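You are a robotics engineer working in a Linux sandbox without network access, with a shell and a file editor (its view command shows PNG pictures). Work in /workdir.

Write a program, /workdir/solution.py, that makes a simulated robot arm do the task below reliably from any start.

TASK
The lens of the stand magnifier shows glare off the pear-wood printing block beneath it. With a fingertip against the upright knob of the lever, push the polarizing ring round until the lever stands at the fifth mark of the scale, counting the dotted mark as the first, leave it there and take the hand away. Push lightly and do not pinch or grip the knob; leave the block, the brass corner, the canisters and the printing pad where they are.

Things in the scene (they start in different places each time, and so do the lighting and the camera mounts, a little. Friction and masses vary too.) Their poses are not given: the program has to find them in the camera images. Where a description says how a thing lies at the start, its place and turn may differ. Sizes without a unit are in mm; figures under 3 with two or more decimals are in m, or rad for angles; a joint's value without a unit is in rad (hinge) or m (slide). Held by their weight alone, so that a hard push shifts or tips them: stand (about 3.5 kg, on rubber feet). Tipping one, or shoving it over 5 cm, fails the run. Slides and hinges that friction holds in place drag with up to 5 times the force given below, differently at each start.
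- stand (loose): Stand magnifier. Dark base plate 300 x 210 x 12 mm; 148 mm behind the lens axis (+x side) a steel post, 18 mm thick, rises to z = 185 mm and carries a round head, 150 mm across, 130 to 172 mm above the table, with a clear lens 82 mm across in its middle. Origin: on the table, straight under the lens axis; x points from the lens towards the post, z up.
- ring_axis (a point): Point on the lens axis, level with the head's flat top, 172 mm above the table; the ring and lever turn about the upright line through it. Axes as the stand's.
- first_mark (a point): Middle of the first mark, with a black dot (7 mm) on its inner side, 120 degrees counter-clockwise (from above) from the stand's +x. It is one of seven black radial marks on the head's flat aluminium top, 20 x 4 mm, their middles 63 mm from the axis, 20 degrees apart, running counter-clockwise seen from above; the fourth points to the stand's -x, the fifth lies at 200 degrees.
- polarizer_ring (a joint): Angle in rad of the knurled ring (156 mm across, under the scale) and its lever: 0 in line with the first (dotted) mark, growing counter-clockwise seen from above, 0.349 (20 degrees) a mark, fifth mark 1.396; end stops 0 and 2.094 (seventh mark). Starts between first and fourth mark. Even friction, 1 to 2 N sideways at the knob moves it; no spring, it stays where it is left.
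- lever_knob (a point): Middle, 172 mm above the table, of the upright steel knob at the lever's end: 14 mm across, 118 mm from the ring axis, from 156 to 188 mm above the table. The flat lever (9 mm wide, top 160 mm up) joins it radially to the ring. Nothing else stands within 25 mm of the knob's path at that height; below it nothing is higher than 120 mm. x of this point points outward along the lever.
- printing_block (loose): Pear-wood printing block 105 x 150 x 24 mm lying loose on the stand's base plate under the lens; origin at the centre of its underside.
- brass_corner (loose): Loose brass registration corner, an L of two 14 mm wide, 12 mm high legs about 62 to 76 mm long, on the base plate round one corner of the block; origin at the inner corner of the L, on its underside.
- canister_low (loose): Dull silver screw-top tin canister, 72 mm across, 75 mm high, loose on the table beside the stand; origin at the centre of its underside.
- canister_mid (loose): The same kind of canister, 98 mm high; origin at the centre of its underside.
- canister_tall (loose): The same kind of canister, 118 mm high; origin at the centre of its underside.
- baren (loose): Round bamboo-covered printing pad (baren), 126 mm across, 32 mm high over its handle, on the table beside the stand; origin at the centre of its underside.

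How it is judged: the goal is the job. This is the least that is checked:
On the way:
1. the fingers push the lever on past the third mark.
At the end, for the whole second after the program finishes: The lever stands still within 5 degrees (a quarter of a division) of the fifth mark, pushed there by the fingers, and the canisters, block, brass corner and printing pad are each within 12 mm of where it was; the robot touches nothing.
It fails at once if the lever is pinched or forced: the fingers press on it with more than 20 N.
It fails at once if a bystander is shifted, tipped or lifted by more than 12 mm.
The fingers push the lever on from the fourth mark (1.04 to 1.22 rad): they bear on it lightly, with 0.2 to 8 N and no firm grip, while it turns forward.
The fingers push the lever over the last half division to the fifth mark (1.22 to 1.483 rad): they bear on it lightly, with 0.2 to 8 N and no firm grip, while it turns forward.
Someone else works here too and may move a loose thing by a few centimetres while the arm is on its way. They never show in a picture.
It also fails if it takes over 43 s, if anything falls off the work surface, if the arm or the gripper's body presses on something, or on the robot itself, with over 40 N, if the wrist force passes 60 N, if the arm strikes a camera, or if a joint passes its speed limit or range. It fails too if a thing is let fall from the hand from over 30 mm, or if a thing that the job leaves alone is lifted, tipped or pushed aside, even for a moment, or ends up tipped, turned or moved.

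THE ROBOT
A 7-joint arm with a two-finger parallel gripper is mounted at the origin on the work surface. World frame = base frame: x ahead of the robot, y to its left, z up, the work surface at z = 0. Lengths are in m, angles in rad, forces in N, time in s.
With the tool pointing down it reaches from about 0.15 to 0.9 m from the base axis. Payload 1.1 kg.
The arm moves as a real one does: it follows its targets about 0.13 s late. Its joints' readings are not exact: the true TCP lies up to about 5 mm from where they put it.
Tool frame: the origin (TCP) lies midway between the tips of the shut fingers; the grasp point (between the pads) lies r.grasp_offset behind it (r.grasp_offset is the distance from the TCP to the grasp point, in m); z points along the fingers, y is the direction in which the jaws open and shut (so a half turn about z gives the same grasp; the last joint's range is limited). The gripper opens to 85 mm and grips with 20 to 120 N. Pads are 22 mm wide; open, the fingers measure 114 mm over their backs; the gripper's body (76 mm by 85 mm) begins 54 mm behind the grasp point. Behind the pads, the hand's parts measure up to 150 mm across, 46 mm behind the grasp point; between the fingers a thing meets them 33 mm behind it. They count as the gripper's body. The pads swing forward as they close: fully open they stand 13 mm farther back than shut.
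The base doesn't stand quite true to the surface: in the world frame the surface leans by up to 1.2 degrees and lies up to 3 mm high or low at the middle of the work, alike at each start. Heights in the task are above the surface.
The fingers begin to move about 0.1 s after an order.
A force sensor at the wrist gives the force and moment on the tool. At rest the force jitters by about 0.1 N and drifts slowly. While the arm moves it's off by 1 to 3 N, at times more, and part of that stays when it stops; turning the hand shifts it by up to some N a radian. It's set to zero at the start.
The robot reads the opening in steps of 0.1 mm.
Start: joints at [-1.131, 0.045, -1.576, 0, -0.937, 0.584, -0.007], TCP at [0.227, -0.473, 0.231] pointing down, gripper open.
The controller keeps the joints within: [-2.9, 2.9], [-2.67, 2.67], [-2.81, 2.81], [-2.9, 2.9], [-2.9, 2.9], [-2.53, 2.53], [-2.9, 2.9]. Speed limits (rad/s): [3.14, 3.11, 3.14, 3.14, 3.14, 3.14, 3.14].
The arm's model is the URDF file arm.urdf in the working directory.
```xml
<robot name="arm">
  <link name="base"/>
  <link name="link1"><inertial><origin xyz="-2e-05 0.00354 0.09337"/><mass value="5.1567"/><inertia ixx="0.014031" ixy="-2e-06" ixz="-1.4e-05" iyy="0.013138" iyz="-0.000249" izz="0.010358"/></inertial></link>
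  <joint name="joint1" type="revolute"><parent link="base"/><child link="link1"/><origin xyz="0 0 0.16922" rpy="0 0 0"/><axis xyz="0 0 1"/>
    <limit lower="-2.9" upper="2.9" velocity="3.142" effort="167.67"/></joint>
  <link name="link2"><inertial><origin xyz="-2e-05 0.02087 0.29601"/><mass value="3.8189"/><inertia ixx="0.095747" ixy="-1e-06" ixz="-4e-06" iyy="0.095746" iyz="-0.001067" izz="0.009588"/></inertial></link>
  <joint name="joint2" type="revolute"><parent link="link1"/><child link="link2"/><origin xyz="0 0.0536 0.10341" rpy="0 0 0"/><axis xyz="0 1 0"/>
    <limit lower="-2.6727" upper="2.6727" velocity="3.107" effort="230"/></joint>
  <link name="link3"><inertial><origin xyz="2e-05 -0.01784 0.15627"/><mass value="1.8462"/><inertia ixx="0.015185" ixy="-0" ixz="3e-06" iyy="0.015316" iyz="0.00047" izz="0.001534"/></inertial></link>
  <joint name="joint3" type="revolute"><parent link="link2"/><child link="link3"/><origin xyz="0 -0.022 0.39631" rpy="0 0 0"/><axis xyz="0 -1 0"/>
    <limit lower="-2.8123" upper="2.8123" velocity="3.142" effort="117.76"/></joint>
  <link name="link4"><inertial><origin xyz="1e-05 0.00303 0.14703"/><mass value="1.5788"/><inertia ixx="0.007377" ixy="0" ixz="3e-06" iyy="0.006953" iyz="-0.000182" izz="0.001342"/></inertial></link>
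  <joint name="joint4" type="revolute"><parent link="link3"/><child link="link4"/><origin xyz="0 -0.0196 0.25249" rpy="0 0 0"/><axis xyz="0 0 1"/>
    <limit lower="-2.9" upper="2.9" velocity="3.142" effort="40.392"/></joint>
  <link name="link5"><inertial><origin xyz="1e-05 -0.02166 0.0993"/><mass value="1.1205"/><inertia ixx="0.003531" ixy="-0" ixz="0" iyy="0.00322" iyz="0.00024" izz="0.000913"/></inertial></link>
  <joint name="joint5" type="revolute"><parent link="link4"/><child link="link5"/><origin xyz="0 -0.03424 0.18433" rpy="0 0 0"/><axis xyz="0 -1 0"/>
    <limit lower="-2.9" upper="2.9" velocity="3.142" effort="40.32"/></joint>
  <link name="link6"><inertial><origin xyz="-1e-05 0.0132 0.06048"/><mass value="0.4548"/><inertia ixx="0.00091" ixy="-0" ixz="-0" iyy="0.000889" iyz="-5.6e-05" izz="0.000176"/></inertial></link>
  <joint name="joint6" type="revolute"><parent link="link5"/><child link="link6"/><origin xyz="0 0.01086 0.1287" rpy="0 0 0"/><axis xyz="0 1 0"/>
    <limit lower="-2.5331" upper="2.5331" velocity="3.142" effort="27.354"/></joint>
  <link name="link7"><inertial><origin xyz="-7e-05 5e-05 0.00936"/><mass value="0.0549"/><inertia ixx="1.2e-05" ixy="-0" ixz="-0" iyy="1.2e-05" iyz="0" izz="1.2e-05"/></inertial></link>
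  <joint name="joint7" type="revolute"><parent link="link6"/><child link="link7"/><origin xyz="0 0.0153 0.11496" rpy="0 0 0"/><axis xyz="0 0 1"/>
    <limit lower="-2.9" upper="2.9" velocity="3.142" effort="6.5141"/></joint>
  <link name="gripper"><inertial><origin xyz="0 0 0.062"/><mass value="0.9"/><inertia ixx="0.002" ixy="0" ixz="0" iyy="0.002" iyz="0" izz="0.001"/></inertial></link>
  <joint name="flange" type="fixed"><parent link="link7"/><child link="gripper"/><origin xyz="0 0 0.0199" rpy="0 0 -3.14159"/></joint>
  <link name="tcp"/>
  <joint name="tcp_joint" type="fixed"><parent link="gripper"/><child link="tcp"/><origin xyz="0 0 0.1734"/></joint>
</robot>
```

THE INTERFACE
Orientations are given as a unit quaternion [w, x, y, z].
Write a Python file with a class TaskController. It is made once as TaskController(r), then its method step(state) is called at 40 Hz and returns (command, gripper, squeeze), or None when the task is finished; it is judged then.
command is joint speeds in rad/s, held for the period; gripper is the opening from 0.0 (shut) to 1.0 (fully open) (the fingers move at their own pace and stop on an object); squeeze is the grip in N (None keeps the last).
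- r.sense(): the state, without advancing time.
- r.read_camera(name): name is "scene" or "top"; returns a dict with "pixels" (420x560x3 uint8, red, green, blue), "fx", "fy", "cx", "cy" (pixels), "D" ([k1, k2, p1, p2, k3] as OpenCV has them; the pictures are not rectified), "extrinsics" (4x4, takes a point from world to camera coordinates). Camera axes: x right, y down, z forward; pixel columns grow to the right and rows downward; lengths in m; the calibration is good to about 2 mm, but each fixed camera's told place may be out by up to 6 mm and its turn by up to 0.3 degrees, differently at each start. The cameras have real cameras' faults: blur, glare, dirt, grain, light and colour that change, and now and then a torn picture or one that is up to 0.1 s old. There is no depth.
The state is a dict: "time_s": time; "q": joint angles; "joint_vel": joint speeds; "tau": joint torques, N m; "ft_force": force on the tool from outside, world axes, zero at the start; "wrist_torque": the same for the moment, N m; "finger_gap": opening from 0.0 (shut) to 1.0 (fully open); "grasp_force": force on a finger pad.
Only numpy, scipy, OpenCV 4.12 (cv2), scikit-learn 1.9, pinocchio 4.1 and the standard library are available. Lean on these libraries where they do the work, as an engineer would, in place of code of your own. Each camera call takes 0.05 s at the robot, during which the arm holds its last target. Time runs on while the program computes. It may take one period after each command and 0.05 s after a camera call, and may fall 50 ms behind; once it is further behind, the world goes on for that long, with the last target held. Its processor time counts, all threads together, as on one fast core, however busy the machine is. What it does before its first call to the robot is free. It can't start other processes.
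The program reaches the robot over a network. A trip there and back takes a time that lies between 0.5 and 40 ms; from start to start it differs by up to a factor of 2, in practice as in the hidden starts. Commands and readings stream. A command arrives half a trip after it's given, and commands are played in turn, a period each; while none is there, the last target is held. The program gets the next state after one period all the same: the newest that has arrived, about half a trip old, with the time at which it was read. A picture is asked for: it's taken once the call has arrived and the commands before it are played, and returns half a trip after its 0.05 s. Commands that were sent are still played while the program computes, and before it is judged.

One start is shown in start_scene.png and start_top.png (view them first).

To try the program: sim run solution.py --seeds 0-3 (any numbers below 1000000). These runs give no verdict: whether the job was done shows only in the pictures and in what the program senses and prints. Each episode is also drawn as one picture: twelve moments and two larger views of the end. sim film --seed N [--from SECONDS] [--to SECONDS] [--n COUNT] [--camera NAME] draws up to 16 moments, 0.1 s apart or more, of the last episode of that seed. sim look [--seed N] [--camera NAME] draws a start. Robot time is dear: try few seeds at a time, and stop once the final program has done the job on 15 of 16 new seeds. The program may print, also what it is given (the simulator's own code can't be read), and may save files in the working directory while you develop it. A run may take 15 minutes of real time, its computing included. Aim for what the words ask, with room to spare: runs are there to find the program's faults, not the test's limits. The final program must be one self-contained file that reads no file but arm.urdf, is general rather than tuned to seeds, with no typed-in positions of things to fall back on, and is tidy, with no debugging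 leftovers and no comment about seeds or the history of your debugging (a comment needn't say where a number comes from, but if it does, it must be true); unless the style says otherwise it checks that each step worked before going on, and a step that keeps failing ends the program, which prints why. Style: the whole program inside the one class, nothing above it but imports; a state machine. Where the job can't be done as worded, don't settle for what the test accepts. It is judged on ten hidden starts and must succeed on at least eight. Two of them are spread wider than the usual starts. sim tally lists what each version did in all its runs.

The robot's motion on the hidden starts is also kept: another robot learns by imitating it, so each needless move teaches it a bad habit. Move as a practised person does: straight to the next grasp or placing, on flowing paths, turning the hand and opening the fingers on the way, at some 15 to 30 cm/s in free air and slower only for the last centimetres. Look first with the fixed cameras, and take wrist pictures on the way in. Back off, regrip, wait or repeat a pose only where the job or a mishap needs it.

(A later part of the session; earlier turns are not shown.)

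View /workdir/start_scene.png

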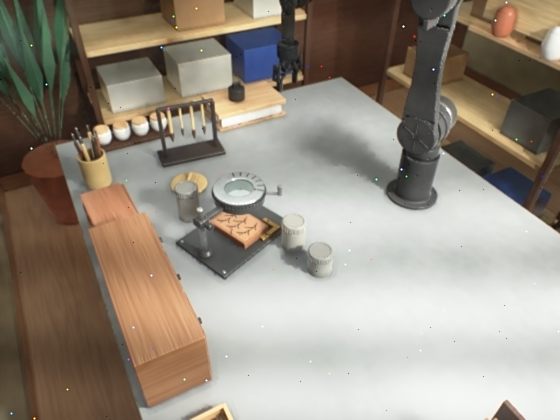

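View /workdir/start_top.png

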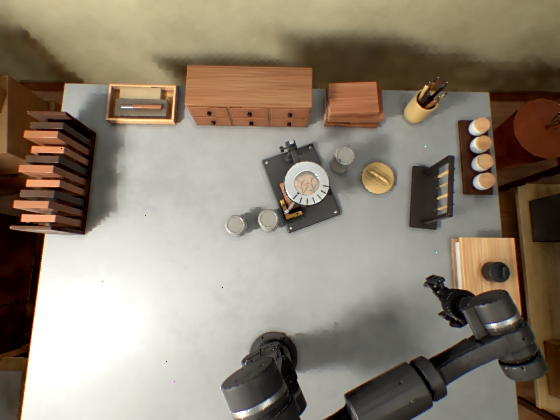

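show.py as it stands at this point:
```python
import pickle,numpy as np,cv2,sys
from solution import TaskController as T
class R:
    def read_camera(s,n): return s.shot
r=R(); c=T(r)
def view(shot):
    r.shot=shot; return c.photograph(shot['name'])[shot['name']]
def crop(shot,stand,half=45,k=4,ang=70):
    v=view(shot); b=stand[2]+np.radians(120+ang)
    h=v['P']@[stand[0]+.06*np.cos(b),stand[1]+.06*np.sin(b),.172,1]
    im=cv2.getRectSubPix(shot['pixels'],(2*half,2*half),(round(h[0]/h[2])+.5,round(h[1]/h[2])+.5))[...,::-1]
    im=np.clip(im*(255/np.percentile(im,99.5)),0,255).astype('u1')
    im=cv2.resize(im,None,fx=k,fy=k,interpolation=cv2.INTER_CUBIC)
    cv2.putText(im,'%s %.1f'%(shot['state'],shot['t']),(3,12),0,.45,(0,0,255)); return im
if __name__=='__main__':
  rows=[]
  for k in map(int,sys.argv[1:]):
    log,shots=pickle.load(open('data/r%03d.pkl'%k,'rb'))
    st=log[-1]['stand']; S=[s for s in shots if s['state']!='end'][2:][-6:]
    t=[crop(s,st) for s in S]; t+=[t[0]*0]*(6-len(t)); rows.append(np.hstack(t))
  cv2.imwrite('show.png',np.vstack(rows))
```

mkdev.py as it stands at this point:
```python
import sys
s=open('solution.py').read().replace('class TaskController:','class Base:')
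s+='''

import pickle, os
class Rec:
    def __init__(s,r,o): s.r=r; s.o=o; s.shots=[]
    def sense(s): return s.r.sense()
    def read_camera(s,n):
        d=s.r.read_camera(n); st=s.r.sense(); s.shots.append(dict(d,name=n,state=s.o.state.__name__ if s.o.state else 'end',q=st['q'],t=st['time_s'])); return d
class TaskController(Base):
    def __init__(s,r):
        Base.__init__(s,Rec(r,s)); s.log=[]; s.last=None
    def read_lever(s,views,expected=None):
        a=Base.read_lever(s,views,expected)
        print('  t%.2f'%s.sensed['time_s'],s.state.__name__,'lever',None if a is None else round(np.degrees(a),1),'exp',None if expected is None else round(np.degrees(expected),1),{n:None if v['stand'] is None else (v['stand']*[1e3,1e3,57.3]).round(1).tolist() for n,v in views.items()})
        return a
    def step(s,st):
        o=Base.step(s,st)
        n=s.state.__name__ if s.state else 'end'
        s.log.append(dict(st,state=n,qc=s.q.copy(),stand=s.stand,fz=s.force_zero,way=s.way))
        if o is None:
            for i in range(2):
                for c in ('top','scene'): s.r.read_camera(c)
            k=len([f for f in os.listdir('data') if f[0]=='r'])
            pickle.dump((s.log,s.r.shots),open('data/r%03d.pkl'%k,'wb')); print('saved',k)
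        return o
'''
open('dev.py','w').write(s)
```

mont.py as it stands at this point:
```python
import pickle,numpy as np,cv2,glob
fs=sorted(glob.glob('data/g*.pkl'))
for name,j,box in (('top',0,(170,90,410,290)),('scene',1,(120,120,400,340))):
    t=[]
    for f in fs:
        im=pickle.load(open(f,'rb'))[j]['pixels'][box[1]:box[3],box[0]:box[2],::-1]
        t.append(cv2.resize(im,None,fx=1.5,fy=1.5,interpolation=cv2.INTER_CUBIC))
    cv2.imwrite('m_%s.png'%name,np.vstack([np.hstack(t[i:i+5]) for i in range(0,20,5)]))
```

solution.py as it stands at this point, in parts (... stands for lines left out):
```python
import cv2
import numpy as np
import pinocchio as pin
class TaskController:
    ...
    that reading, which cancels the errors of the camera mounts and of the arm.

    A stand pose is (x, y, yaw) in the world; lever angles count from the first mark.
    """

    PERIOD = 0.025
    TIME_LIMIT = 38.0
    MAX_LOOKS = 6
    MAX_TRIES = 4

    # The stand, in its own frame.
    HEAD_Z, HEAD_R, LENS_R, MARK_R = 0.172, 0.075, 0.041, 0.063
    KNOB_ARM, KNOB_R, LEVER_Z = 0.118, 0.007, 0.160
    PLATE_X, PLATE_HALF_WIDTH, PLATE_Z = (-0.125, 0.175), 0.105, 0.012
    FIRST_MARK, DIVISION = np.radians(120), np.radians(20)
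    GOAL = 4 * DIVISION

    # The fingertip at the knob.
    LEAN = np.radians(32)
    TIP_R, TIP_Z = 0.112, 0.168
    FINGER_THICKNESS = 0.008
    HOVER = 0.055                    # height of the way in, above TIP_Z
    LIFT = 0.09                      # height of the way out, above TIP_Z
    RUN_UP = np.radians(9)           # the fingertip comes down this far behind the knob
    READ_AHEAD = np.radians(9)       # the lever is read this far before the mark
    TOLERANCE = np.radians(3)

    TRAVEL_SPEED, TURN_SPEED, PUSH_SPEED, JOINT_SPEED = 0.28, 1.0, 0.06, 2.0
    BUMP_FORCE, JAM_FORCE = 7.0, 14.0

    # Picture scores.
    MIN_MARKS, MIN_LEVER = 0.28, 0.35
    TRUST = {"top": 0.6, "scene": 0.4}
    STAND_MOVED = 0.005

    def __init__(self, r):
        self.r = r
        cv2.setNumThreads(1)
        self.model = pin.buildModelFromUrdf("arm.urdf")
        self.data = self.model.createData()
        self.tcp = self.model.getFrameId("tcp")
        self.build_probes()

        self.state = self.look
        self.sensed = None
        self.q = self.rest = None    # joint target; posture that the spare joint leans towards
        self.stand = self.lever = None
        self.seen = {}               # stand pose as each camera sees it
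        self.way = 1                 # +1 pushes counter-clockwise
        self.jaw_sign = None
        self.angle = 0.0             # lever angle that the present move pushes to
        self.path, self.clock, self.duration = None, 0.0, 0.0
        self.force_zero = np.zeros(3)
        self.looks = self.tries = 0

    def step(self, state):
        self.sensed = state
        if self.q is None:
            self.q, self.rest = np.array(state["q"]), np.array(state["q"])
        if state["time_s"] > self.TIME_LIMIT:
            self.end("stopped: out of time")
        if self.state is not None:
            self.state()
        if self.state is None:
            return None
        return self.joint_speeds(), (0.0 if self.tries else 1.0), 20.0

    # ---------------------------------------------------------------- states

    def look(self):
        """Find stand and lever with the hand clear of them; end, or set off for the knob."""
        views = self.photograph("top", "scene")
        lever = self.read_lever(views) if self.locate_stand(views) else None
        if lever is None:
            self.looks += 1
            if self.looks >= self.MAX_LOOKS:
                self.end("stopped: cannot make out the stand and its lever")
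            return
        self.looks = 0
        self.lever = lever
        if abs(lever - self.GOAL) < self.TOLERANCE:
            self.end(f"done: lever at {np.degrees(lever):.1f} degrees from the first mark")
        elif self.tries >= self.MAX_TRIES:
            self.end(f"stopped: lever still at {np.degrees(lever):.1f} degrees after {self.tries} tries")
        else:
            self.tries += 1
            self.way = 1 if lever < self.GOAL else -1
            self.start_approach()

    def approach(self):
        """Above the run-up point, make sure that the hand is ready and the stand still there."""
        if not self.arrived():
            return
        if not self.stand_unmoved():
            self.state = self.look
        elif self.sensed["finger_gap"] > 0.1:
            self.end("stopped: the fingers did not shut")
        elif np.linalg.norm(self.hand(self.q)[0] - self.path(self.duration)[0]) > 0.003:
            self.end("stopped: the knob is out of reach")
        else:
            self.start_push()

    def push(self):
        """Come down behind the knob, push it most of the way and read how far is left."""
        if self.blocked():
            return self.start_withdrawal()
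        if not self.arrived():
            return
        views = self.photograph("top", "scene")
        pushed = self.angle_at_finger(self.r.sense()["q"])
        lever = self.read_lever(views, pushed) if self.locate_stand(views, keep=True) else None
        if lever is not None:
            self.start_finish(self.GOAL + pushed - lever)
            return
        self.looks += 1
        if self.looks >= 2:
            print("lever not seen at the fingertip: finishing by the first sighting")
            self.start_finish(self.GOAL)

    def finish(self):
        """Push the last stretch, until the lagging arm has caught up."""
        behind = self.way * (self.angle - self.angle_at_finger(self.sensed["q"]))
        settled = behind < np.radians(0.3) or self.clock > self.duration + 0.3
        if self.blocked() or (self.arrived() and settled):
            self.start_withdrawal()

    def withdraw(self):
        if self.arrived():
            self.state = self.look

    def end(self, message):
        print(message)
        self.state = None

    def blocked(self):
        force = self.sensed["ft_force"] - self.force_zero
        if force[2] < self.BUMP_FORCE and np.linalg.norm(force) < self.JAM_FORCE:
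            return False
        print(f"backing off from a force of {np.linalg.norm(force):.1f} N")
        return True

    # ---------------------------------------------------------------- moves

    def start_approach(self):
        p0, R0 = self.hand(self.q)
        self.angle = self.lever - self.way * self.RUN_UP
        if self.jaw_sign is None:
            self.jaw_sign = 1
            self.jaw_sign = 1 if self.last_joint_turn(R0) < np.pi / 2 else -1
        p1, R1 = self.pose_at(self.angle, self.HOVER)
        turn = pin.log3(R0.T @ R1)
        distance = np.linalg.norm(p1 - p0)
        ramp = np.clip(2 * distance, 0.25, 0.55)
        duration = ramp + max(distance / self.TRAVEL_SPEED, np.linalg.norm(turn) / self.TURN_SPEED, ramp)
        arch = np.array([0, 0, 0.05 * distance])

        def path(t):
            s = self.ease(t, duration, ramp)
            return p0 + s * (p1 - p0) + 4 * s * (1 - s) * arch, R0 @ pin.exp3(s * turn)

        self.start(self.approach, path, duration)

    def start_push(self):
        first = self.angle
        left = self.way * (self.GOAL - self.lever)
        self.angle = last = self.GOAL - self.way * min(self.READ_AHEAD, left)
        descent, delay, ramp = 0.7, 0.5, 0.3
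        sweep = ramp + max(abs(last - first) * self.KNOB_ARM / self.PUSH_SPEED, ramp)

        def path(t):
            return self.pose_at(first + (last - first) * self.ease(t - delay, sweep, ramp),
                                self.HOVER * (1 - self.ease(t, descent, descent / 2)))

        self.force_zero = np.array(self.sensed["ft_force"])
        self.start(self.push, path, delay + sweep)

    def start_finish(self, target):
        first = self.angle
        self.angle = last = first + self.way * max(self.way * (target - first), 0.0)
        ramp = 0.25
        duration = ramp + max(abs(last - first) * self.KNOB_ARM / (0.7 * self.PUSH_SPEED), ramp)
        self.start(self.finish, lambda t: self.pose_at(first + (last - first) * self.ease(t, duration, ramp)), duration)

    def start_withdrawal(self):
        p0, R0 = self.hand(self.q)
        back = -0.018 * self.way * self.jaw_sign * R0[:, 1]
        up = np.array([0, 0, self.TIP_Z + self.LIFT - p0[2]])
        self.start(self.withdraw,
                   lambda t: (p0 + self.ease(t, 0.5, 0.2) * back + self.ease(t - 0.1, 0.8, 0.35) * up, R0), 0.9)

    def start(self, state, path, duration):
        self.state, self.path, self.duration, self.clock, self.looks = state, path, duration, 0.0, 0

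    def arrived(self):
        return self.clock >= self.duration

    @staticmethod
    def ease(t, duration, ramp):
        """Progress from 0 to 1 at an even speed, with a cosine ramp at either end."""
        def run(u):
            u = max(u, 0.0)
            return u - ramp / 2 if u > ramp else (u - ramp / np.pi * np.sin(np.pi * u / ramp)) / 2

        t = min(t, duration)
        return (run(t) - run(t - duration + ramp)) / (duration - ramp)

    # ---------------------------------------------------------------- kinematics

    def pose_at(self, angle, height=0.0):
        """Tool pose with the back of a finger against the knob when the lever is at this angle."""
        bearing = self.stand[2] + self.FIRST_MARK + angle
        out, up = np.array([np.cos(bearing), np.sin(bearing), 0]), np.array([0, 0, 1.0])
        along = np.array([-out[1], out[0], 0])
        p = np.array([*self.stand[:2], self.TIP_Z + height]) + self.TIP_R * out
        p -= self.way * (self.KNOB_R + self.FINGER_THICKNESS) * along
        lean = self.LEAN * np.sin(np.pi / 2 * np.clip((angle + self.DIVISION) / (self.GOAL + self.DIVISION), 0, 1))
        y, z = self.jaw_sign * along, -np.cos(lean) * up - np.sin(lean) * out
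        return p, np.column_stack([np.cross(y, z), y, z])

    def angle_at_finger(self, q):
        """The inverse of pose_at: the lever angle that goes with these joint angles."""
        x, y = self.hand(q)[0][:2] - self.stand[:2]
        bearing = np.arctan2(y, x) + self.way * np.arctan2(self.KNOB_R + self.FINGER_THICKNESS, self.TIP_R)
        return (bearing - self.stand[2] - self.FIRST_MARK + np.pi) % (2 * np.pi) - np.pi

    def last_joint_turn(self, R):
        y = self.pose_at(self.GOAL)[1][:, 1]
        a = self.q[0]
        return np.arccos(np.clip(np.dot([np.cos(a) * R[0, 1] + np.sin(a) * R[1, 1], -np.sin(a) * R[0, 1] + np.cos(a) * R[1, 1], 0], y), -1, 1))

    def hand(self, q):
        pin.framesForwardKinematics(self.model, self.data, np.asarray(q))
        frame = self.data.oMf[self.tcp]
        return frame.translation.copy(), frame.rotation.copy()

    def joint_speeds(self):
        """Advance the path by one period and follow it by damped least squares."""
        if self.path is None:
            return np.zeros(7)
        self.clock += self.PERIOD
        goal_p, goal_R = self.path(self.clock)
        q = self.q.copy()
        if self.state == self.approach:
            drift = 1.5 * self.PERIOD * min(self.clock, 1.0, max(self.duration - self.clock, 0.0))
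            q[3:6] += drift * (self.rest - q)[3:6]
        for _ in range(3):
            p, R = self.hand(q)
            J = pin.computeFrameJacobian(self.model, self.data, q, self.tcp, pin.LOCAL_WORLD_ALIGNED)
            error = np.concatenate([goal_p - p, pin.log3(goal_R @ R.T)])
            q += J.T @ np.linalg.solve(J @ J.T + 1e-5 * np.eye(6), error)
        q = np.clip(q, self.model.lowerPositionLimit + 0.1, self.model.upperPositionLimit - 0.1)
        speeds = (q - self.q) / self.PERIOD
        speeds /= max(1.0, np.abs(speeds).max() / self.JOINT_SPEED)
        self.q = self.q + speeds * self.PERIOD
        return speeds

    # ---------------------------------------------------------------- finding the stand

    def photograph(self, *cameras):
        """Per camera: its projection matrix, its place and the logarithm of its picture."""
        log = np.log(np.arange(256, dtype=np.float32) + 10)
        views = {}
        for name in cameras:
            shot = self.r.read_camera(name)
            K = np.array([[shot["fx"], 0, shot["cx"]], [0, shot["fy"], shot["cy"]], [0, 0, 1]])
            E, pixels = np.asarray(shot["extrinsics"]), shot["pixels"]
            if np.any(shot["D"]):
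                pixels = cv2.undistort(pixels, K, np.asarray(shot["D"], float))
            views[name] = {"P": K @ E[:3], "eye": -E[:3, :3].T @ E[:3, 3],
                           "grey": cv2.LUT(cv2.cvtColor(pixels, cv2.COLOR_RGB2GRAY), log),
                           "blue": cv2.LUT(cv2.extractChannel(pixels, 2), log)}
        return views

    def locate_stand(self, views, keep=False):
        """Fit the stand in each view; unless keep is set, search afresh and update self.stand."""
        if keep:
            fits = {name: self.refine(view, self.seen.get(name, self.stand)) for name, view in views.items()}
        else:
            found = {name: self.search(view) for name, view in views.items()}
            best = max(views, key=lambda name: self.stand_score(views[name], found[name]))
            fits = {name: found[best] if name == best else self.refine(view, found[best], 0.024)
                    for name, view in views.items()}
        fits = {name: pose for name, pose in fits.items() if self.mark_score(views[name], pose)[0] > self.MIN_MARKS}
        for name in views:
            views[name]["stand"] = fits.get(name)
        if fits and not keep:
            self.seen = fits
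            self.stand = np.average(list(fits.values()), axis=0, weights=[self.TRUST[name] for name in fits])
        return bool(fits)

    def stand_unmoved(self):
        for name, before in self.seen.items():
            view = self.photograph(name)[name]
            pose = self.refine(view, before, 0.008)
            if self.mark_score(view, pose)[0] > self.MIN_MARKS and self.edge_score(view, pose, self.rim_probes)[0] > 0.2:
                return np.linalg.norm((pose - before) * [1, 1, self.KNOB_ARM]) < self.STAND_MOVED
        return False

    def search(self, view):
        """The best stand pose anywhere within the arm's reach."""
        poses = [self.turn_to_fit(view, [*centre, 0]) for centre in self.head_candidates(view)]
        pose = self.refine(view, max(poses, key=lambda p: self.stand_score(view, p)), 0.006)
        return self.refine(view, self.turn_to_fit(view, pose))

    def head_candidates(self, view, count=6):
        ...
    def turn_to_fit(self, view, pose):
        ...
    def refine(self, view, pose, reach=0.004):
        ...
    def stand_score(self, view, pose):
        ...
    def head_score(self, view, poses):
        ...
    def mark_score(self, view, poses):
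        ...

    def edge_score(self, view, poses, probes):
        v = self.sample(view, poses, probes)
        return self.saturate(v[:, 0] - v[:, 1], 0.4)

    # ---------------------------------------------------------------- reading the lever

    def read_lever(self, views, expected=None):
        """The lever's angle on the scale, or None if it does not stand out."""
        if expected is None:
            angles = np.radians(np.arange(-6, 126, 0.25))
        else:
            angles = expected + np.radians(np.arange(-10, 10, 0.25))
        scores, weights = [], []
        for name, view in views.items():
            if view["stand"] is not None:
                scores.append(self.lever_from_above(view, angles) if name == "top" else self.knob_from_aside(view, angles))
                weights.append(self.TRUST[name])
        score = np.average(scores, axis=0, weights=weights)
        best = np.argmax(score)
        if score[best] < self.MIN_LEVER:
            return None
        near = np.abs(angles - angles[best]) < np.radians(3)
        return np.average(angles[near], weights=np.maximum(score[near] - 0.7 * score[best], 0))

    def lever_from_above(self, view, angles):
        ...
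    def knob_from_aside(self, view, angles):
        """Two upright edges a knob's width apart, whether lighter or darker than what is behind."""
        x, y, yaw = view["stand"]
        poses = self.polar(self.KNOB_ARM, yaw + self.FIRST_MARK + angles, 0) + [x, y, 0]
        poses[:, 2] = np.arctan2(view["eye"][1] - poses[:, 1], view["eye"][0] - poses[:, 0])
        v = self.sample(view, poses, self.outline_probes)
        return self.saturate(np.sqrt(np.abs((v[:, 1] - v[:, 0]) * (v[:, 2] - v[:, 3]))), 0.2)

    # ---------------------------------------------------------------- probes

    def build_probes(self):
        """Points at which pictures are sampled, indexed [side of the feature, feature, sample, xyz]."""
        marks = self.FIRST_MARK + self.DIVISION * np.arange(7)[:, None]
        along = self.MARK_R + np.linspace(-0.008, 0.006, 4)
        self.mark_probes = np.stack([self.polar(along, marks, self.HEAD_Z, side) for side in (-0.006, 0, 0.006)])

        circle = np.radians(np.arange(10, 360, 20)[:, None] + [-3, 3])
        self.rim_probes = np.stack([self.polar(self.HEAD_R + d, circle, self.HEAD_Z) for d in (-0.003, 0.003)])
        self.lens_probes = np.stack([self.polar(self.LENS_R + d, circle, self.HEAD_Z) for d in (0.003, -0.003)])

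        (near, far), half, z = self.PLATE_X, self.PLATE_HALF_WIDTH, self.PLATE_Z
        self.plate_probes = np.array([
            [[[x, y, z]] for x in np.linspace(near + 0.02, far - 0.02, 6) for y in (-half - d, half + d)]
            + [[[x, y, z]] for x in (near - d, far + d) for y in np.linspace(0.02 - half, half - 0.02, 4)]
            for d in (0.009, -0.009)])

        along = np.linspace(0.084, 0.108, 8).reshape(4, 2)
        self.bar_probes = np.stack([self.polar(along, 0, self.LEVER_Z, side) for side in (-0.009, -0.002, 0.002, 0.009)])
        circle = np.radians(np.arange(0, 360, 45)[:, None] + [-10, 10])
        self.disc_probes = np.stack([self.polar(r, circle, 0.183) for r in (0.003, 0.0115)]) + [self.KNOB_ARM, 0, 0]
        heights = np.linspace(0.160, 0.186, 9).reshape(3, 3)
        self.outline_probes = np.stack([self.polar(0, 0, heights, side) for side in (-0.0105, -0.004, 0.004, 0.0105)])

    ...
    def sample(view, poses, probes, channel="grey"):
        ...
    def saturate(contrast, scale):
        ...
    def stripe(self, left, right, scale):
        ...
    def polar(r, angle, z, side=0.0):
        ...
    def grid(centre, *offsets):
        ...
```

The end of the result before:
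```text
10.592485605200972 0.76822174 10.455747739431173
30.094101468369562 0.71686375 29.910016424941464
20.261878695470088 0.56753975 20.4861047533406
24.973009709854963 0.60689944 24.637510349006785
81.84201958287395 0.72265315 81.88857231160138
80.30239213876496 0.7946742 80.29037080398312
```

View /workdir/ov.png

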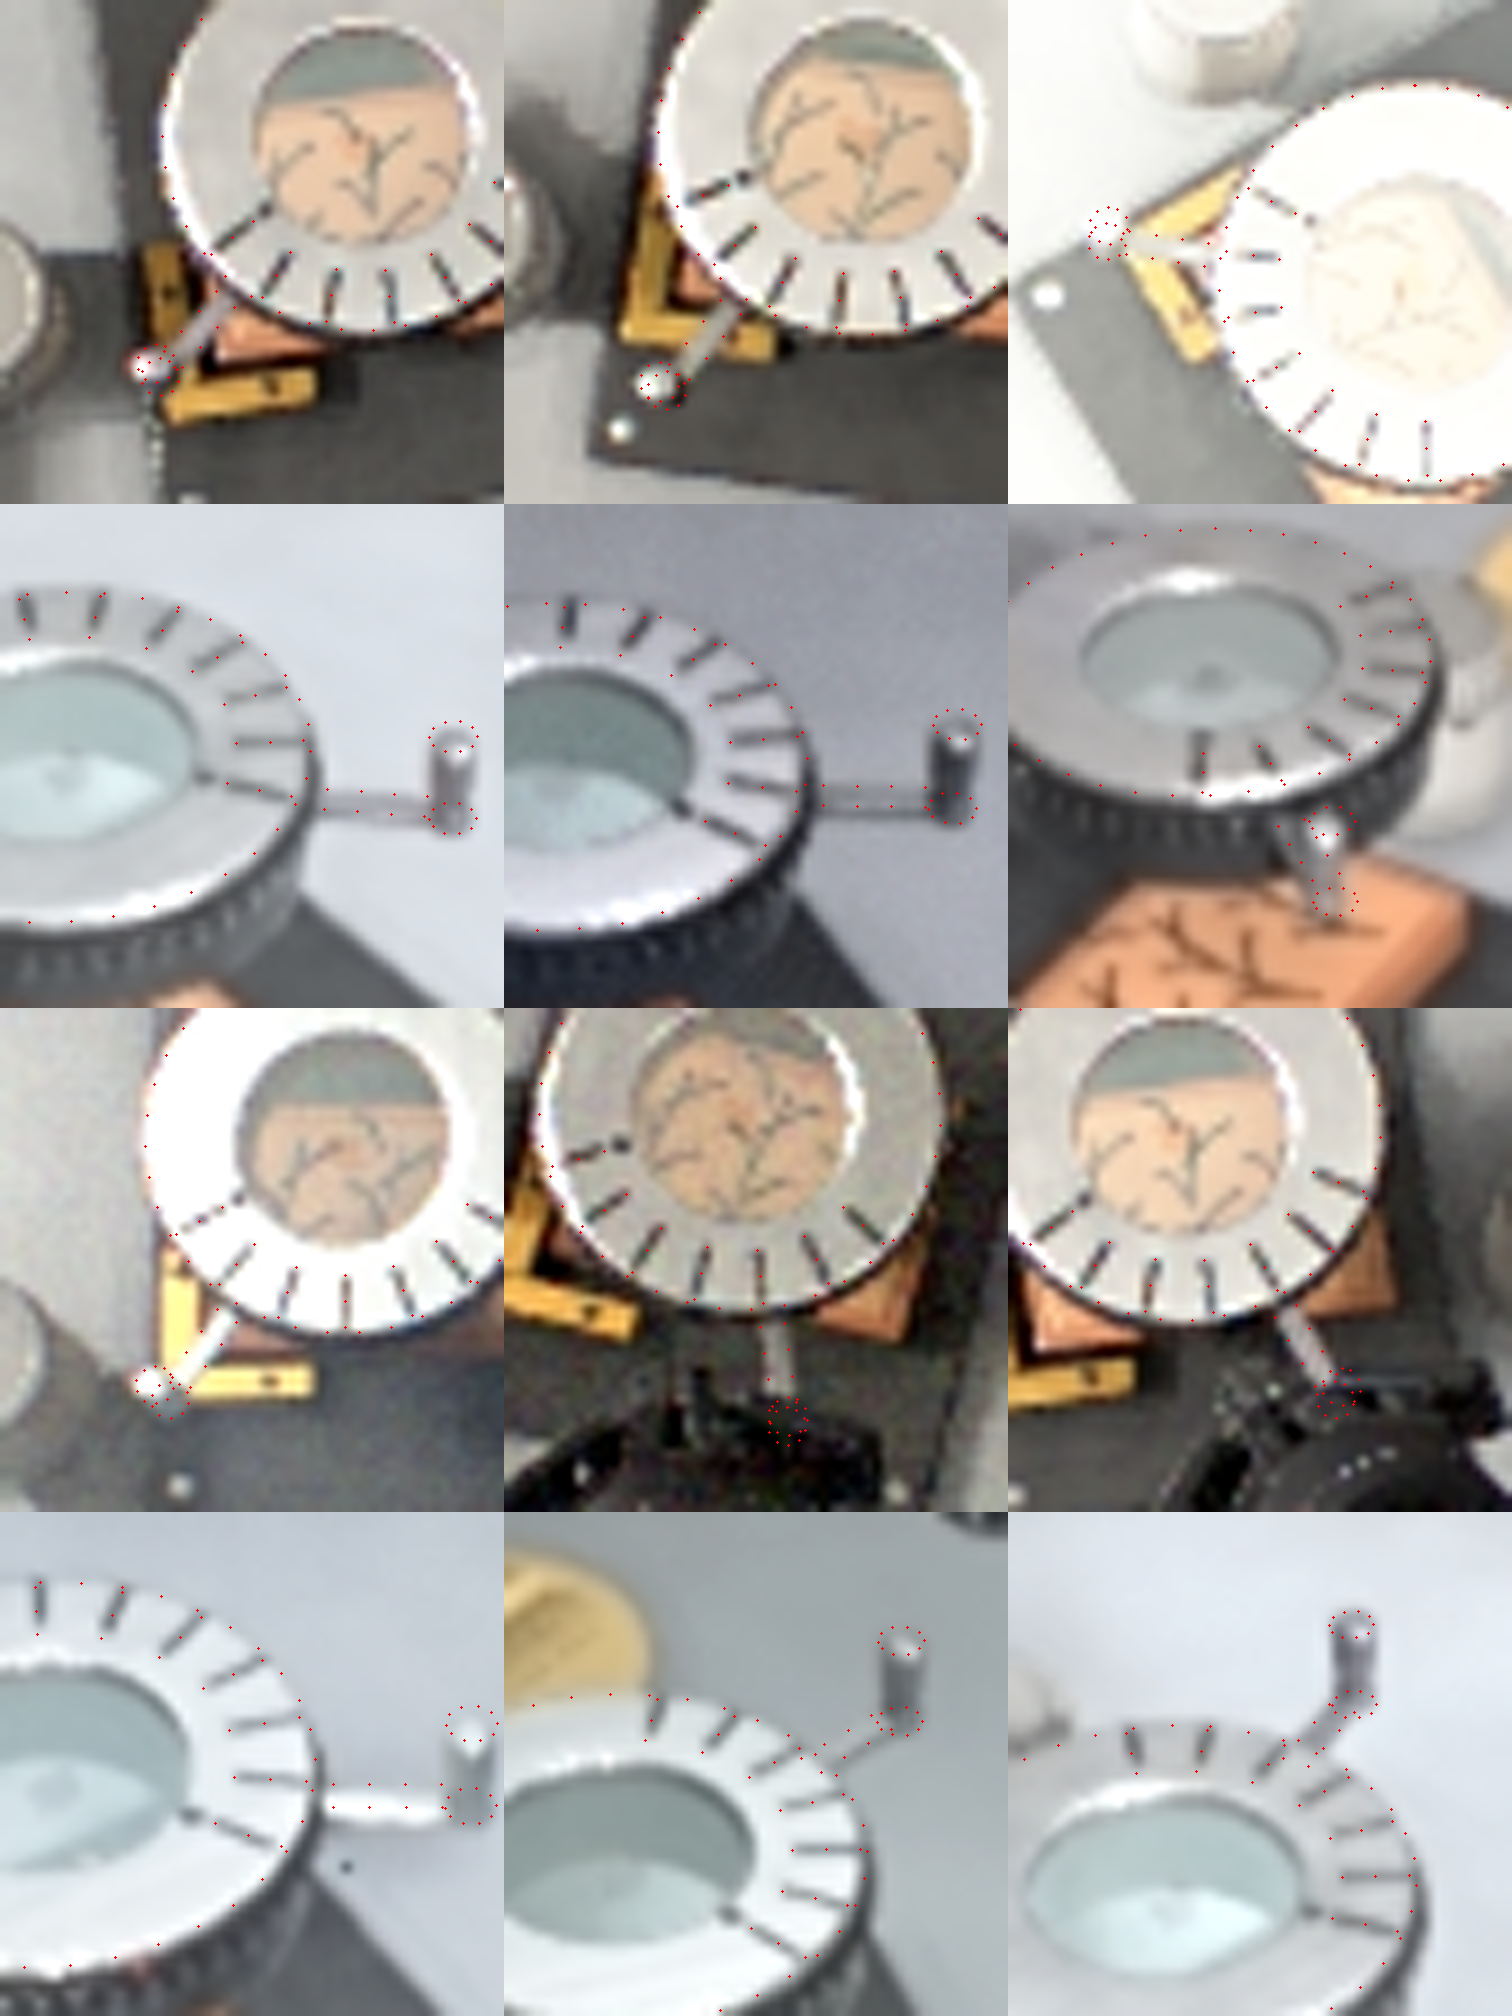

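```bash
cd /workdir; python3 - <<'E'
s=open('solution.py').read()
def between(a,b,new):
    global s
    i=s.index(a); j=s.index(b,i); s=s[:i]+new+s[j:]
between('    # The fingertip at the knob.','    # ---------------------------------------------------------------- finding the stand','''    # The fingertip at the knob.
    LEAN = np.radians(35)
    TIP_R, TIP_Z = 0.112, 0.168
    FINGER_THICKNESS = 0.008
    HOVER, LIFT = 0.055, 0.09        # heights of the ways in and out, above TIP_Z
    RUN_UP = np.radians(9)           # the fingertip comes down this far behind the knob
    READ_AHEAD = np.radians(9)       # the lever is read this far before the mark
    TOLERANCE = np.radians(3)

    TRAVEL_SPEED, TURN_SPEED, PUSH_SPEED, JOINT_SPEED = 0.28, 1.0, 0.06, 2.0
    DESCENT_TIME, BLEND_TIME = 0.7, 0.25
    SQUEEZE, TOUCH_FORCE, BUMP_FORCE, JAM_FORCE = 20.0, 0.15, 7.0, 15.0

    # Judging pictures.
    MIN_MARKS, MIN_RIM, MIN_LEVER = 0.28, 0.2, 0.35
    TRUST = {"top": 0.6, "scene": 0.4}
    STAND_MOVED = 0.006

    def __init__(self, r):
        self.r = r
        cv2.setNumThreads(1)
        self.model = pin.buildModelFromUrdf("arm.urdf")
        self.data = self.model.createData()
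        self.tcp = self.model.getFrameId("tcp")
        self.build_probes()

        self.state = self.look
        self.sensed = None
        self.q = self.rest = None    # joint target; posture that the wrist tends to
        self.stand = self.lever = None
        self.seen = {}               # stand pose as each camera sees it
        self.way = 1                 # +1 pushes counter-clockwise
        self.angle = 0.0             # lever angle at which the present move ends
        self.offset = 0.0            # learnt angle between the arm's reckoning and the scale
        self.path, self.clock, self.duration = None, 0.0, 0.0
        self.force_zero = np.zeros(3)
        self.touched = False
        self.looks = self.tries = 0

    def step(self, state):
        self.sensed = state
        if self.q is None:
            self.q, self.rest = np.array(state["q"]), np.array(state["q"])
        if state["time_s"] > self.TIME_LIMIT:
            self.end("stopped: out of time")
        if self.state is not None:
            self.state()
        if self.state is None:
            return None
        return self.joint_speeds(), (0.0 if self.tries else 1.0), self.SQUEEZE

    # ---------------------------------------------------------------- states

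    def look(self):
        """Find stand and lever; once the reading is as expected or repeats, end or set off."""
        views = self.photograph("top", "scene")
        lever = self.read_lever(views) if self.locate_stand(views) else None
        confirmed = lever is not None and self.lever is not None and abs(lever - self.lever) < self.TOLERANCE
        if lever is not None:
            self.lever = lever
        self.looks += 1
        if not confirmed:
            if self.looks >= self.MAX_LOOKS:
                self.end("stopped: cannot make out the stand and its lever")
        elif abs(lever - self.GOAL) < self.TOLERANCE:
            self.end(f"done: the lever stands {np.degrees(lever - self.GOAL):+.1f} degrees from the fifth mark")
        else:
            self.start_approach()

    def approach(self):
        """Just before coming down, make sure that the hand is ready and the stand still there."""
        if self.blocked(self.JAM_FORCE):
            self.start_withdrawal()
        elif not self.arrived():
            return
        elif np.linalg.norm(self.hand(self.q)[0] - self.path(self.clock)[0]) > 0.005:
            self.end("stopped: the knob is out of reach")
        elif self.sensed["finger_gap"] > 0.1:
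            self.end("stopped: the fingers did not shut")
        elif self.stand_unmoved():
            self.start_push()
        elif self.locate_stand(self.photograph("top", "scene")):
            print("the stand has moved: following it")
            self.start_approach()
        else:
            self.start_withdrawal()

    def push(self):
        """Come down behind the knob, push it most of the way and read how far is left."""
        self.touched |= self.sensed["grasp_force"] > self.TOUCH_FORCE
        if self.blocked(self.BUMP_FORCE if self.clock < self.DESCENT_TIME else self.JAM_FORCE):
            self.start_withdrawal()
        elif not self.arrived():
            return
        elif (error := self.lever_behind_finger()) is not None:
            self.offset += error
            self.angle -= error
            self.start_finish()
        elif self.looks < 2:
            self.looks += 1
        elif self.touched and self.stand_unmoved():
            print("the lever is felt but not seen: finishing by the first sighting")
            self.start_finish()
        else:
            print("the lever is not at the fingertip")
            self.start_withdrawal()

    def finish(self):
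        """Push the last stretch, until the lagging arm has caught up."""
        behind = self.way * (self.angle - self.angle_at_finger(self.sensed["q"]))
        settled = behind < np.radians(0.5) or self.clock > self.duration + 0.3
        if self.blocked(self.JAM_FORCE) or (self.arrived() and settled):
            self.lever = self.angle
            self.start_withdrawal()

    def withdraw(self):
        """Once the hand is clear, look at the result."""
        if self.arrived():
            self.state = self.look

    def end(self, message):
        print(message)
        self.state = None

    def blocked(self, limit):
        force = np.linalg.norm(self.sensed["ft_force"] - self.force_zero)
        if force > limit:
            print(f"backing off from a force of {force:.1f} N")
        return force > limit

    # ---------------------------------------------------------------- moves

    def start_approach(self):
        if self.tries >= self.MAX_TRIES:
            self.end(f"stopped: the lever is not at the fifth mark after {self.tries} tries")
            return
        self.tries += 1
        self.way = 1 if self.lever < self.GOAL else -1
        self.angle = self.lever - self.way * self.RUN_UP
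        (p0, R0), (p1, R1) = self.hand(self.q), self.pose_at(self.angle, self.HOVER)
        turn = pin.log3(R0.T @ R1)
        distance = np.linalg.norm(p1 - p0)
        ramp = np.clip(2 * distance, 0.35, 0.55)
        duration = ramp + max(distance / self.TRAVEL_SPEED, np.linalg.norm(turn) / self.TURN_SPEED, ramp)
        arch = np.array([0, 0, 0.05 * distance])

        def path(t):
            s = self.ease(t, duration, ramp)
            return p0 + s * (p1 - p0) + 4 * s * (1 - s) * arch, R0 @ pin.exp3(s * turn)

        self.start(self.approach, path, duration - self.BLEND_TIME)

    def start_push(self):
        """The end of the approach, the descent and the sweep overlap into one curve."""
        way_in, begun, first = self.path, self.clock, self.angle
        p1, R1 = self.pose_at(first, self.HOVER)
        left = self.way * (self.GOAL - self.lever)
        self.angle = last = self.GOAL - self.way * min(self.READ_AHEAD, left / 2)
        delay, ramp = 0.7 * self.DESCENT_TIME, 0.25
        sweep = ramp + max(abs(last - first) * self.KNOB_ARM / self.PUSH_SPEED, ramp)

        def path(t):
            height = self.HOVER * (1 - self.ease(t, self.DESCENT_TIME, 0.3))
            p, R = self.pose_at(first + (last - first) * self.ease(t - delay, sweep, ramp), height)
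            p_in, R_in = way_in(begun + t)
            return p + p_in - p1, R @ R1.T @ R_in

        self.force_zero = np.array(self.sensed["ft_force"])
        self.touched = False
        self.start(self.push, path, delay + sweep)

    def start_finish(self):
        first, ramp = self.angle, 0.2
        turn = self.way * max(self.way * (self.GOAL - first), 0.0)
        self.angle = first + turn
        duration = ramp + max(abs(turn) * self.KNOB_ARM / (0.7 * self.PUSH_SPEED), ramp)
        self.start(self.finish, lambda t: self.pose_at(first + turn * self.ease(t, duration, ramp)), duration)

    def start_withdrawal(self):
        """Off the knob, then up and outwards to where both cameras see the lever."""
        p0, R0 = self.hand(self.sensed["q"] if self.state != self.finish else self.q)
        back = -0.015 * self.way * R0[:, 1]
        p1, R1 = self.pose_at(self.GOAL, self.LIFT, 0.03)
        turn = pin.log3(R0.T @ R1)
        up, over = (p1 - p0) * [0, 0, 1], (p1 - p0) * [1, 1, 0]
        far = np.linalg.norm(over) > 0.04
        delay, duration = (0.5, 1.6) if far else (0.1, 0.8)

        def path(t):
            s = self.ease(t - delay, duration, 0.35)
            return (p0 + self.ease(t, 0.4, 0.2) * back + self.ease(t - 0.1, 0.8, 0.35) * up + s * over,
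                    R0 @ pin.exp3(s * turn))

        self.start(self.withdraw, path, delay + duration)

    def start(self, state, path, duration):
        self.state, self.path, self.duration, self.clock, self.looks = state, path, duration, 0.0, 0

    def arrived(self):
        return self.clock >= self.duration

    @staticmethod
    def ease(t, duration, ramp):
        """Progress from 0 to 1 at an even speed, with a cosine ramp at either end."""
        def run(u):
            u = max(u, 0.0)
            return u - ramp / 2 if u > ramp else (u - ramp / np.pi * np.sin(np.pi * u / ramp)) / 2

        t = min(t, duration)
        return (run(t) - run(t - duration + ramp)) / (duration - ramp)

    # ---------------------------------------------------------------- kinematics

    def pose_at(self, angle, height=0.0, outwards=0.0):
        """Tool pose with the back of a finger against the knob when the lever is at this angle."""
        angle = angle + self.offset
        bearing = self.stand[2] + self.FIRST_MARK + angle
        out, up = np.array([np.cos(bearing), np.sin(bearing), 0]), np.array([0, 0, 1.0])
        along = np.cross(up, out)
        p = np.array([*self.stand[:2], self.TIP_Z + height]) + (self.TIP_R + outwards) * out
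        p -= self.way * (self.KNOB_R + self.FINGER_THICKNESS) * along
        # The lean grows along the scale, which keeps the wrist's swing small.
        lean = self.LEAN * np.sin(np.pi / 2 * np.clip((angle + self.DIVISION) / self.GOAL, 0, 1))
        z = -np.cos(lean) * up - np.sin(lean) * out
        return p, np.column_stack([np.cross(along, z), along, z])

    def angle_at_finger(self, q):
        """The inverse of pose_at: the lever angle that goes with these joint angles."""
        x, y = self.hand(q)[0][:2] - self.stand[:2]
        bearing = np.arctan2(y, x) + self.way * np.arctan2(self.KNOB_R + self.FINGER_THICKNESS, self.TIP_R)
        return (bearing - self.stand[2] - self.FIRST_MARK - self.offset + np.pi) % (2 * np.pi) - np.pi

    def hand(self, q):
        pin.framesForwardKinematics(self.model, self.data, np.asarray(q))
        frame = self.data.oMf[self.tcp]
        return frame.translation.copy(), frame.rotation.copy()

    def joint_speeds(self):
        """Advance the path by one period and follow it by damped least squares."""
        if self.path is None:
            return np.zeros(7)
        self.clock += self.PERIOD
        goal_p, goal_R = self.path(self.clock)
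        q = self.q.copy()
        if self.state == self.approach:
            pull = 1.5 * self.PERIOD * min(self.clock, 1.0, max(self.duration - self.clock, 0.0))
            q[3:6] += pull * (self.rest - q)[3:6]
        for _ in range(3):
            p, R = self.hand(q)
            J = pin.computeFrameJacobian(self.model, self.data, q, self.tcp, pin.LOCAL_WORLD_ALIGNED)
            error = np.concatenate([goal_p - p, pin.log3(goal_R @ R.T)])
            q += J.T @ np.linalg.solve(J @ J.T + 1e-5 * np.eye(6), error)
        q = np.clip(q, self.model.lowerPositionLimit + 0.05, self.model.upperPositionLimit - 0.05)
        speeds = (q - self.q) / self.PERIOD
        speeds /= max(1.0, np.abs(speeds).max() / self.JOINT_SPEED)
        self.q = self.q + speeds * self.PERIOD
        return speeds

''')
between('    def locate_stand(','    def search(','''    def locate_stand(self, views):
        """Search each view, fit the others near the best find, and take the mean of the good fits."""
        found = {name: self.search(view) for name, view in views.items()}
        best = max(views, key=lambda name: self.stand_score(views[name], found[name]))
        fits = {name: self.fit_near(view, found[best], 0.002 if name == best else 0.024)
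                for name, view in views.items()}
        fits = {name: pose for name, pose in fits.items() if pose is not None}
        if fits:
            self.seen = fits
            self.stand = np.average(list(fits.values()), axis=0, weights=[self.TRUST[name] for name in fits])
        return bool(fits)

    def stand_unmoved(self):
        """Whether a camera still sees the stand where it saw it before."""
        for name, before in self.seen.items():
            pose = self.fit_near(self.photograph(name)[name], before, 0.01)
            if pose is not None and np.linalg.norm((pose - before) * [1, 1, self.KNOB_ARM]) < self.STAND_MOVED:
                return True
        return False

    def fit_near(self, view, guess, reach):
        """The stand's pose near the guess, or None if its marks and rim do not show there."""
        pose = self.refine(view, guess, reach)
        good = (self.mark_score(view, pose)[0] > self.MIN_MARKS
                and self.edge_score(view, pose, self.rim_probes)[0] > self.MIN_RIM)
        return pose if good else None

''')
between('    def read_lever(','    # ---------------------------------------------------------------- probes','''    def read_lever(self, views):
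        """The lever's angle on the scale, or None. All cues find it; its bar gives the finest reading."""
        angles = np.radians(np.arange(-6, 126, 0.25))
        cues = {}
        if "top" in self.seen:
            cues["bar"] = self.bar_score(views["top"], self.seen["top"], angles)
            cues["disc"] = self.disc_score(views["top"], self.seen["top"], angles)
        if "scene" in self.seen:
            cues["outline"] = self.outline_score(views["scene"], self.seen["scene"], angles)
        rough = self.peak(angles, np.mean(list(cues.values()), axis=0), 0.7 * self.MIN_LEVER)
        if rough is None or "bar" not in cues:
            return rough
        near = np.abs(angles - rough) < np.radians(7)
        fine = self.peak(angles[near], cues["bar"][near], self.MIN_LEVER)
        return rough if fine is None else fine

    def lever_behind_finger(self):
        """By how much the lever reads less than the arm reckons, or None if it does not show."""
        view = self.photograph("top")["top"]
        reckoned = self.angle_at_finger(self.r.sense()["q"])
        stand = self.fit_near(view, self.seen.get("top", self.stand), 0.01)
        if stand is None:
            return None
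        angles = reckoned + np.radians(np.arange(-10, 10, 0.25))
        lever = self.peak(angles, self.bar_score(view, stand, angles), self.MIN_LEVER)
        return None if lever is None else reckoned - lever

    @staticmethod
    def peak(angles, score, least):
        best = np.argmax(score)
        if score[best] < least:
            return None
        near = np.abs(angles - angles[best]) < np.radians(3)
        return np.average(angles[near], weights=np.maximum(score[near] - 0.7 * score[best], 0))

    def bar_score(self, view, stand, angles):
        """The flat lever from above: bright in blue light, in which brass and wood below it are dark."""
        v = self.sample(view, self.grid(stand, [0], [0], self.FIRST_MARK + angles), self.bar_probes, "blue")
        return self.stripe(v[:, 1] - v[:, 0], v[:, 2] - v[:, 3], 0.25)

    def disc_score(self, view, stand, angles):
        """The knob from above: a bright disc."""
        v = self.sample(view, self.grid(stand, [0], [0], self.FIRST_MARK + angles), self.disc_probes, "blue")
        return self.saturate(v[:, 0] - v[:, 1], 0.25)

    def outline_score(self, view, stand, angles):
        """The knob from aside: two upright edges, whether lighter or darker than what is behind."""
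        poses = self.polar(self.KNOB_ARM, stand[2] + self.FIRST_MARK + angles, 0) + [*stand[:2], 0]
        poses[:, 2] = np.arctan2(view["eye"][1] - poses[:, 1], view["eye"][0] - poses[:, 0])
        v = self.sample(view, poses, self.outline_probes)
        return self.saturate(np.sqrt(np.abs((v[:, 1] - v[:, 0]) * (v[:, 2] - v[:, 3]))), 0.2)

''')
s=s.replace("np.linspace(0.084, 0.108, 8)","np.linspace(0.083, 0.104, 8)").replace("MAX_LOOKS = 6","MAX_LOOKS = 10")
s=s.replace("""        p0, R0 = self.hand(self.sensed["q"] if self.state != self.finish else self.q)""","""        p0, R0 = self.hand(self.q)""")
open('solution.py','w').write(s)
m=open('mkdev.py').read()
i=m.index("    def read_lever"); j=m.index("    def step")
m=m[:i]+'''    def read_lever(s,views):
        a=Base.read_lever(s,views)
        print('  t%.2f'%s.sensed['time_s'],'lever',None if a is None else round(np.degrees(a),1),{n:(v*[1e3,1e3,57.3]).round(1).tolist() for n,v in s.seen.items()})
        return a
    def lever_behind_finger(s):
        a=Base.lever_behind_finger(s); P=[l for l in s.log if l['state']=='push' and l['grasp_force']>.15]
        print('  mid',None if a is None else round(np.degrees(a),1),'contact',P and round(np.degrees(s.angle_at_finger(P[0]['q'])-s.lever),1),'pad',P and (2*np.percentile([l['grasp_force'] for l in P],[50,100])).round(1))
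        return a
'''+m[j:]
m=m.replace("print('saved',k)","print('saved',k,'cams',[d['state'][:2]+d['name'][0] for d in s.r.shots[:-4]])")
open('mkdev.py','w').write(m)
E
cat > tv2.py <<'E'
from show import *
import glob,time
for f in sorted(glob.glob('data/g*.pkl')):
    D=pickle.load(open(f,'rb')); o=[]
    for i in range(0,8,2):
        t=time.process_time(); V={d['name']:view(d) for d in D[i:i+2]}; ok=c.locate_stand(V); a=c.read_lever(V)
        o.append('%s %s %s'%(len(c.seen),(c.stand*[1e3,1e3,57.3]).round(0),a and round(np.degrees(a),1)))
    dt=time.process_time()-t
    so={'scene':V['scene']}; ok=c.locate_stand(so)
    print(f[5:8],*o,'%.3f'%dt,'| scene only',ok and (c.stand*[1e3,1e3,57.3]).round(0))
E
python3 tv2.py; python3 mkdev.py; sim run dev.py --seeds 20-25
```

```text
g00 2 [561. -36. -40.] 31.8 2 [561. -36. -40.] 31.8 2 [561. -36. -40.] 31.8 2 [561. -36. -40.] 31.8 0.040 | scene only [553. -38. -39.]
g01 2 [526. 189.  25.] 34.8 2 [526. 189.  25.] 34.8 2 [526. 189.  25.] 34.8 2 [526. 189.  25.] 34.8 0.037 | scene only [533. 189.  25.]
g02 2 [599.  14.  11.] 10.4 2 [599.  14.  11.] 10.4 2 [599.  14.  11.] 10.4 2 [599.  14.  11.] 10.4 0.038 | scene only [600.  16.  11.]
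g03 2 [537.  59. -11.] 26.0 2 [537.  59. -11.] 26.0 2 [537.  59. -11.] 26.0 2 [537.  59. -11.] 26.0 0.038 | scene only [538.  60.  -9.]
g04 2 [650.  65.  -1.] 20.2 2 [650.  65.  -1.] 20.2 2 [650.  65.  -1.] 20.2 2 [650.  65.  -1.] 20.2 0.039 | scene only [651.  63.  -0.]
g05 2 [557.  61. -12.] 36.5 2 [557.  61. -12.] 36.9 2 [557.  60. -12.] 36.7 2 [557.  60. -12.] 36.4 0.039 | scene only [554.  68. -12.]
g06 2 [501.  41.  -5.] 30.2 2 [501.  41.  -5.] 30.2 2 [501.  41.  -5.] 30.2 2 [501.  41.  -5.] 30.2 0.038 | scene only [500.  45.  -4.]
g07 2 [549. -87.   6.] 38.4 2 [549. -87.   6.] 38.2 2 [549. -87.   5.] 38.5 2 [549. -86.   6.] 38.4 0.039 | scene only [553. -86.   7.]
g08 2 [577. 180.  17.] 16.1 2 [577. 180.  17.] 16.1 2 [577. 180.  17.] 16.1 2 [577. 180.  17.] 16.1 0.040 | scene only [580. 183.  17.]
g09 2 [547. -73.  21.] 34.7 2 [547. -74.  21.] 34.4 2 [547. -74.  22.] 34.4 2 [547. -74.  21.] 34.7 0.038 | scene only [541. -70.  22.]
g10 2 [ 502. -126.  -59.] 20.2 2 [ 502. -126.  -59.] 20.3 2 [ 502. -126.  -59.] 20.3 2 [ 502. -127.  -59.] 20.3 0.038 | scene only [ 505. -129.  -58.]
g11 2 [646.  14.  -3.] 26.5 2 [646.  13.  -3.] 26.5 2 [646.  13.  -3.] 26.4 2 [646.  13.  -3.] 26.2 0.038 | scene only [646.  18.  -2.]
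g12 2 [597.  98. -31.] 8.2 2 [597.  98. -31.] 8.1 2 [597.  98. -31.] 8.2 2 [597.  98. -31.] 8.2 0.037 | scene only [599. 100. -30.]
g13 2 [631. 151.   1.] 25.2 2 [631. 151.   1.] 25.1 2 [631. 151.   1.] 25.2 2 [631. 151.   1.] 25.2 0.038 | scene only [627. 151.   1.]
g14 1 [546.  10.  38.] 32.8 1 [546.  10.  38.] 32.8 1 [546.  10.  38.] 32.8 1 [546.  10.  38.] 32.8 0.036 | scene only False
g15 2 [562.  77. -34.] 12.4 2 [562.  77. -34.] 12.4 2 [562.  78. -34.] 12.4 2 [562.  77. -34.] 12.5 0.038 | scene only [562.  80. -34.]
g16 2 [632.  17.   1.] 34.4 2 [632.  17.   1.] 34.3 2 [631.  17.   1.] 34.2 2 [631.  17.   1.] 34.1 0.038 | scene only [635.  28.   1.]
g17 2 [600. -40.  -3.] 12.4 2 [600. -40.  -3.] 12.4 2 [600. -40.  -3.] 12.4 2 [600. -40.  -3.] 12.4 0.038 | scene only [607. -43.  -2.]
g18 2 [503.  38. -21.] 37.8 2 [503.  38. -21.] 37.7 2 [503.  38. -21.] 37.8 2 [502.  38. -21.] 37.5 0.038 | scene only False
g19 2 [561.  24. -23.] 24.1 2 [561.  24. -23.] 24.1 2 [561.  24. -23.] 24.1 2 [561.  24. -23.] 24.1 0.038 | scene only [558.  21. -22.]
seed 20: ran (8.54 s)
  peaks (forces smoothed over 0.04 s; joint_speed as a share of its limit): {'wrist_N': 7.57, 'joint_speed': 0.58}
  printed:
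      t0.00 lever 27.1 {'top': [515.2, 4.3, -9.8], 'scene': [513.7, 3.5, -9.5]}
      t0.13 lever 27.1 {'top': [515.2, 4.3, -9.8], 'scene': [513.7, 3.5, -9.5]}
      mid -3.4 contact -4.7 pad [5.1 5.4]
      t6.92 lever 79.9 {'top': [515.0, 4.3, -9.8], 'scene': [513.8, 3.8, -9.5]}
    done: the lever stands -0.1 degrees from the fifth mark
    saved 2 cams ['lot', 'los', 'lot', 'los', 'apt', 'put', 'lot', 'los']
seed 21: ran (8.97 s)
  peaks (forces smoothed over 0.04 s; joint_speed as a share of its limit): {'wrist_N': 8.8, 'joint_speed': 0.33}
  printed:
      t0.00 lever 23.1 {'top': [555.5, -90.5, -54.5], 'scene': [548.3, -98.5, -53.1]}
      t0.13 lever 23.0 {'top': [555.5, -90.5, -54.5], 'scene': [548.0, -98.7, -53.1]}
      mid -1.1 contact -2.8 pad [5.1 6.2]
      t7.34 lever 77.7 {'top': [555.5, -90.2, -54.5], 'scene': [548.0, -98.7, -53.3]}
    done: the lever stands -2.3 degrees from the fifth mark
    saved 4 cams ['lot', 'los', 'lot', 'los', 'apt', 'put', 'lot', 'los']
seed 22: ran (8.83 s)
  peaks (forces smoothed over 0.04 s; joint_speed as a share of its limit): {'wrist_N': 9.41, 'joint_speed': 0.56}
  printed:
      t0.00 lever 31.0 {'top': [598.2, -27.0, -7.3], 'scene': [592.2, -19.0, -6.0]}
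      t0.13 lever 31.0 {'top': [598.2, -27.0, -7.3], 'scene': [592.2, -19.2, -6.2]}
      mid 1.0 contact -3.6 pad [6.5 6.9]
      t7.22 lever 80.5 {'top': [598.2, -27.2, -7.3], 'scene': [592.2, -19.2, -6.2]}
    done: the lever stands +0.5 degrees from the fifth mark
    saved 3 cams ['lot', 'los', 'lot', 'los', 'apt', 'put', 'lot', 'los']
seed 23: ran (9.12 s)
  peaks (forces smoothed over 0.04 s; joint_speed as a share of its limit): {'wrist_N': 3.15, 'joint_speed': 0.29}
  printed:
      t0.00 lever 23.4 {'top': [590.0, 77.8, -40.2], 'scene': [586.8, 88.3, -38.2]}
      t0.13 lever 23.4 {'top': [590.0, 77.8, -40.2], 'scene': [586.8, 88.3, -38.2]}
      mid -3.6 contact -4.5 pad [1.9 2.1]
      t7.52 lever 80.1 {'top': [590.0, 77.8, -40.2], 'scene': [586.8, 88.0, -38.4]}
    done: the lever stands +0.1 degrees from the fifth mark
    saved 5 cams ['lot', 'los', 'lot', 'los', 'apt', 'put', 'lot', 'los']
seed 24: ran (8.21 s)
  peaks (forces smoothed over 0.04 s; joint_speed as a share of its limit): {'wrist_N': 12.3, 'joint_speed': 0.44}
  printed:
      t0.00 lever 37.7 {'top': [534.2, -43.2, -21.5], 'scene': [538.8, -50.7, -20.2]}
      t0.13 lever 37.7 {'top': [534.2, -43.2, -21.5], 'scene': [538.8, -50.7, -20.2]}
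      mid 0.7 contact -2.2 pad [6.5 8. ]
      t6.59 lever 79.9 {'top': [534.2, -43.2, -21.5], 'scene': [538.8, -50.7, -20.2]}
    done: the lever stands -0.1 degrees from the fifth mark
    saved 6 cams ['lot', 'los', 'lot', 'los', 'apt', 'put', 'lot', 'los']
seed 25: ran (8.48 s)
  peaks (forces smoothed over 0.04 s; joint_speed as a share of its limit): {'wrist_N': 3.99, 'joint_speed': 0.54}
  printed:
      t0.00 lever 33.7 {'top': [620.0, -93.7, -10.2], 'scene': [618.5, -95.2, -9.1]}
      t0.13 lever 33.6 {'top': [620.2, -93.5, -10.0], 'scene': [618.2, -95.7, -9.5]}
      mid -0.9 contact -5.1 pad [2.3 2.6]
      t6.87 lever 79.4 {'top': [620.0, -93.7, -10.0], 'scene': [618.2, -94.7, -8.9]}
    done: the lever stands -0.6 degrees from the fifth mark
    saved 7 cams ['lot', 'los', 'lot', 'los', 'apt', 'put', 'lot', 'los']
seed 20 drawn, picture: /workdir/pics/film_28_20.png
seed 21 drawn, picture: /workdir/pics/film_28_21.png
seed 22 drawn, picture: /workdir/pics/film_28_22.png
seed 23 drawn, picture: /workdir/pics/film_28_23.png
seed 24 drawn, picture: /workdir/pics/film_28_24.png
seed 25 drawn, picture: /workdir/pics/film_28_25.png
6 run
```

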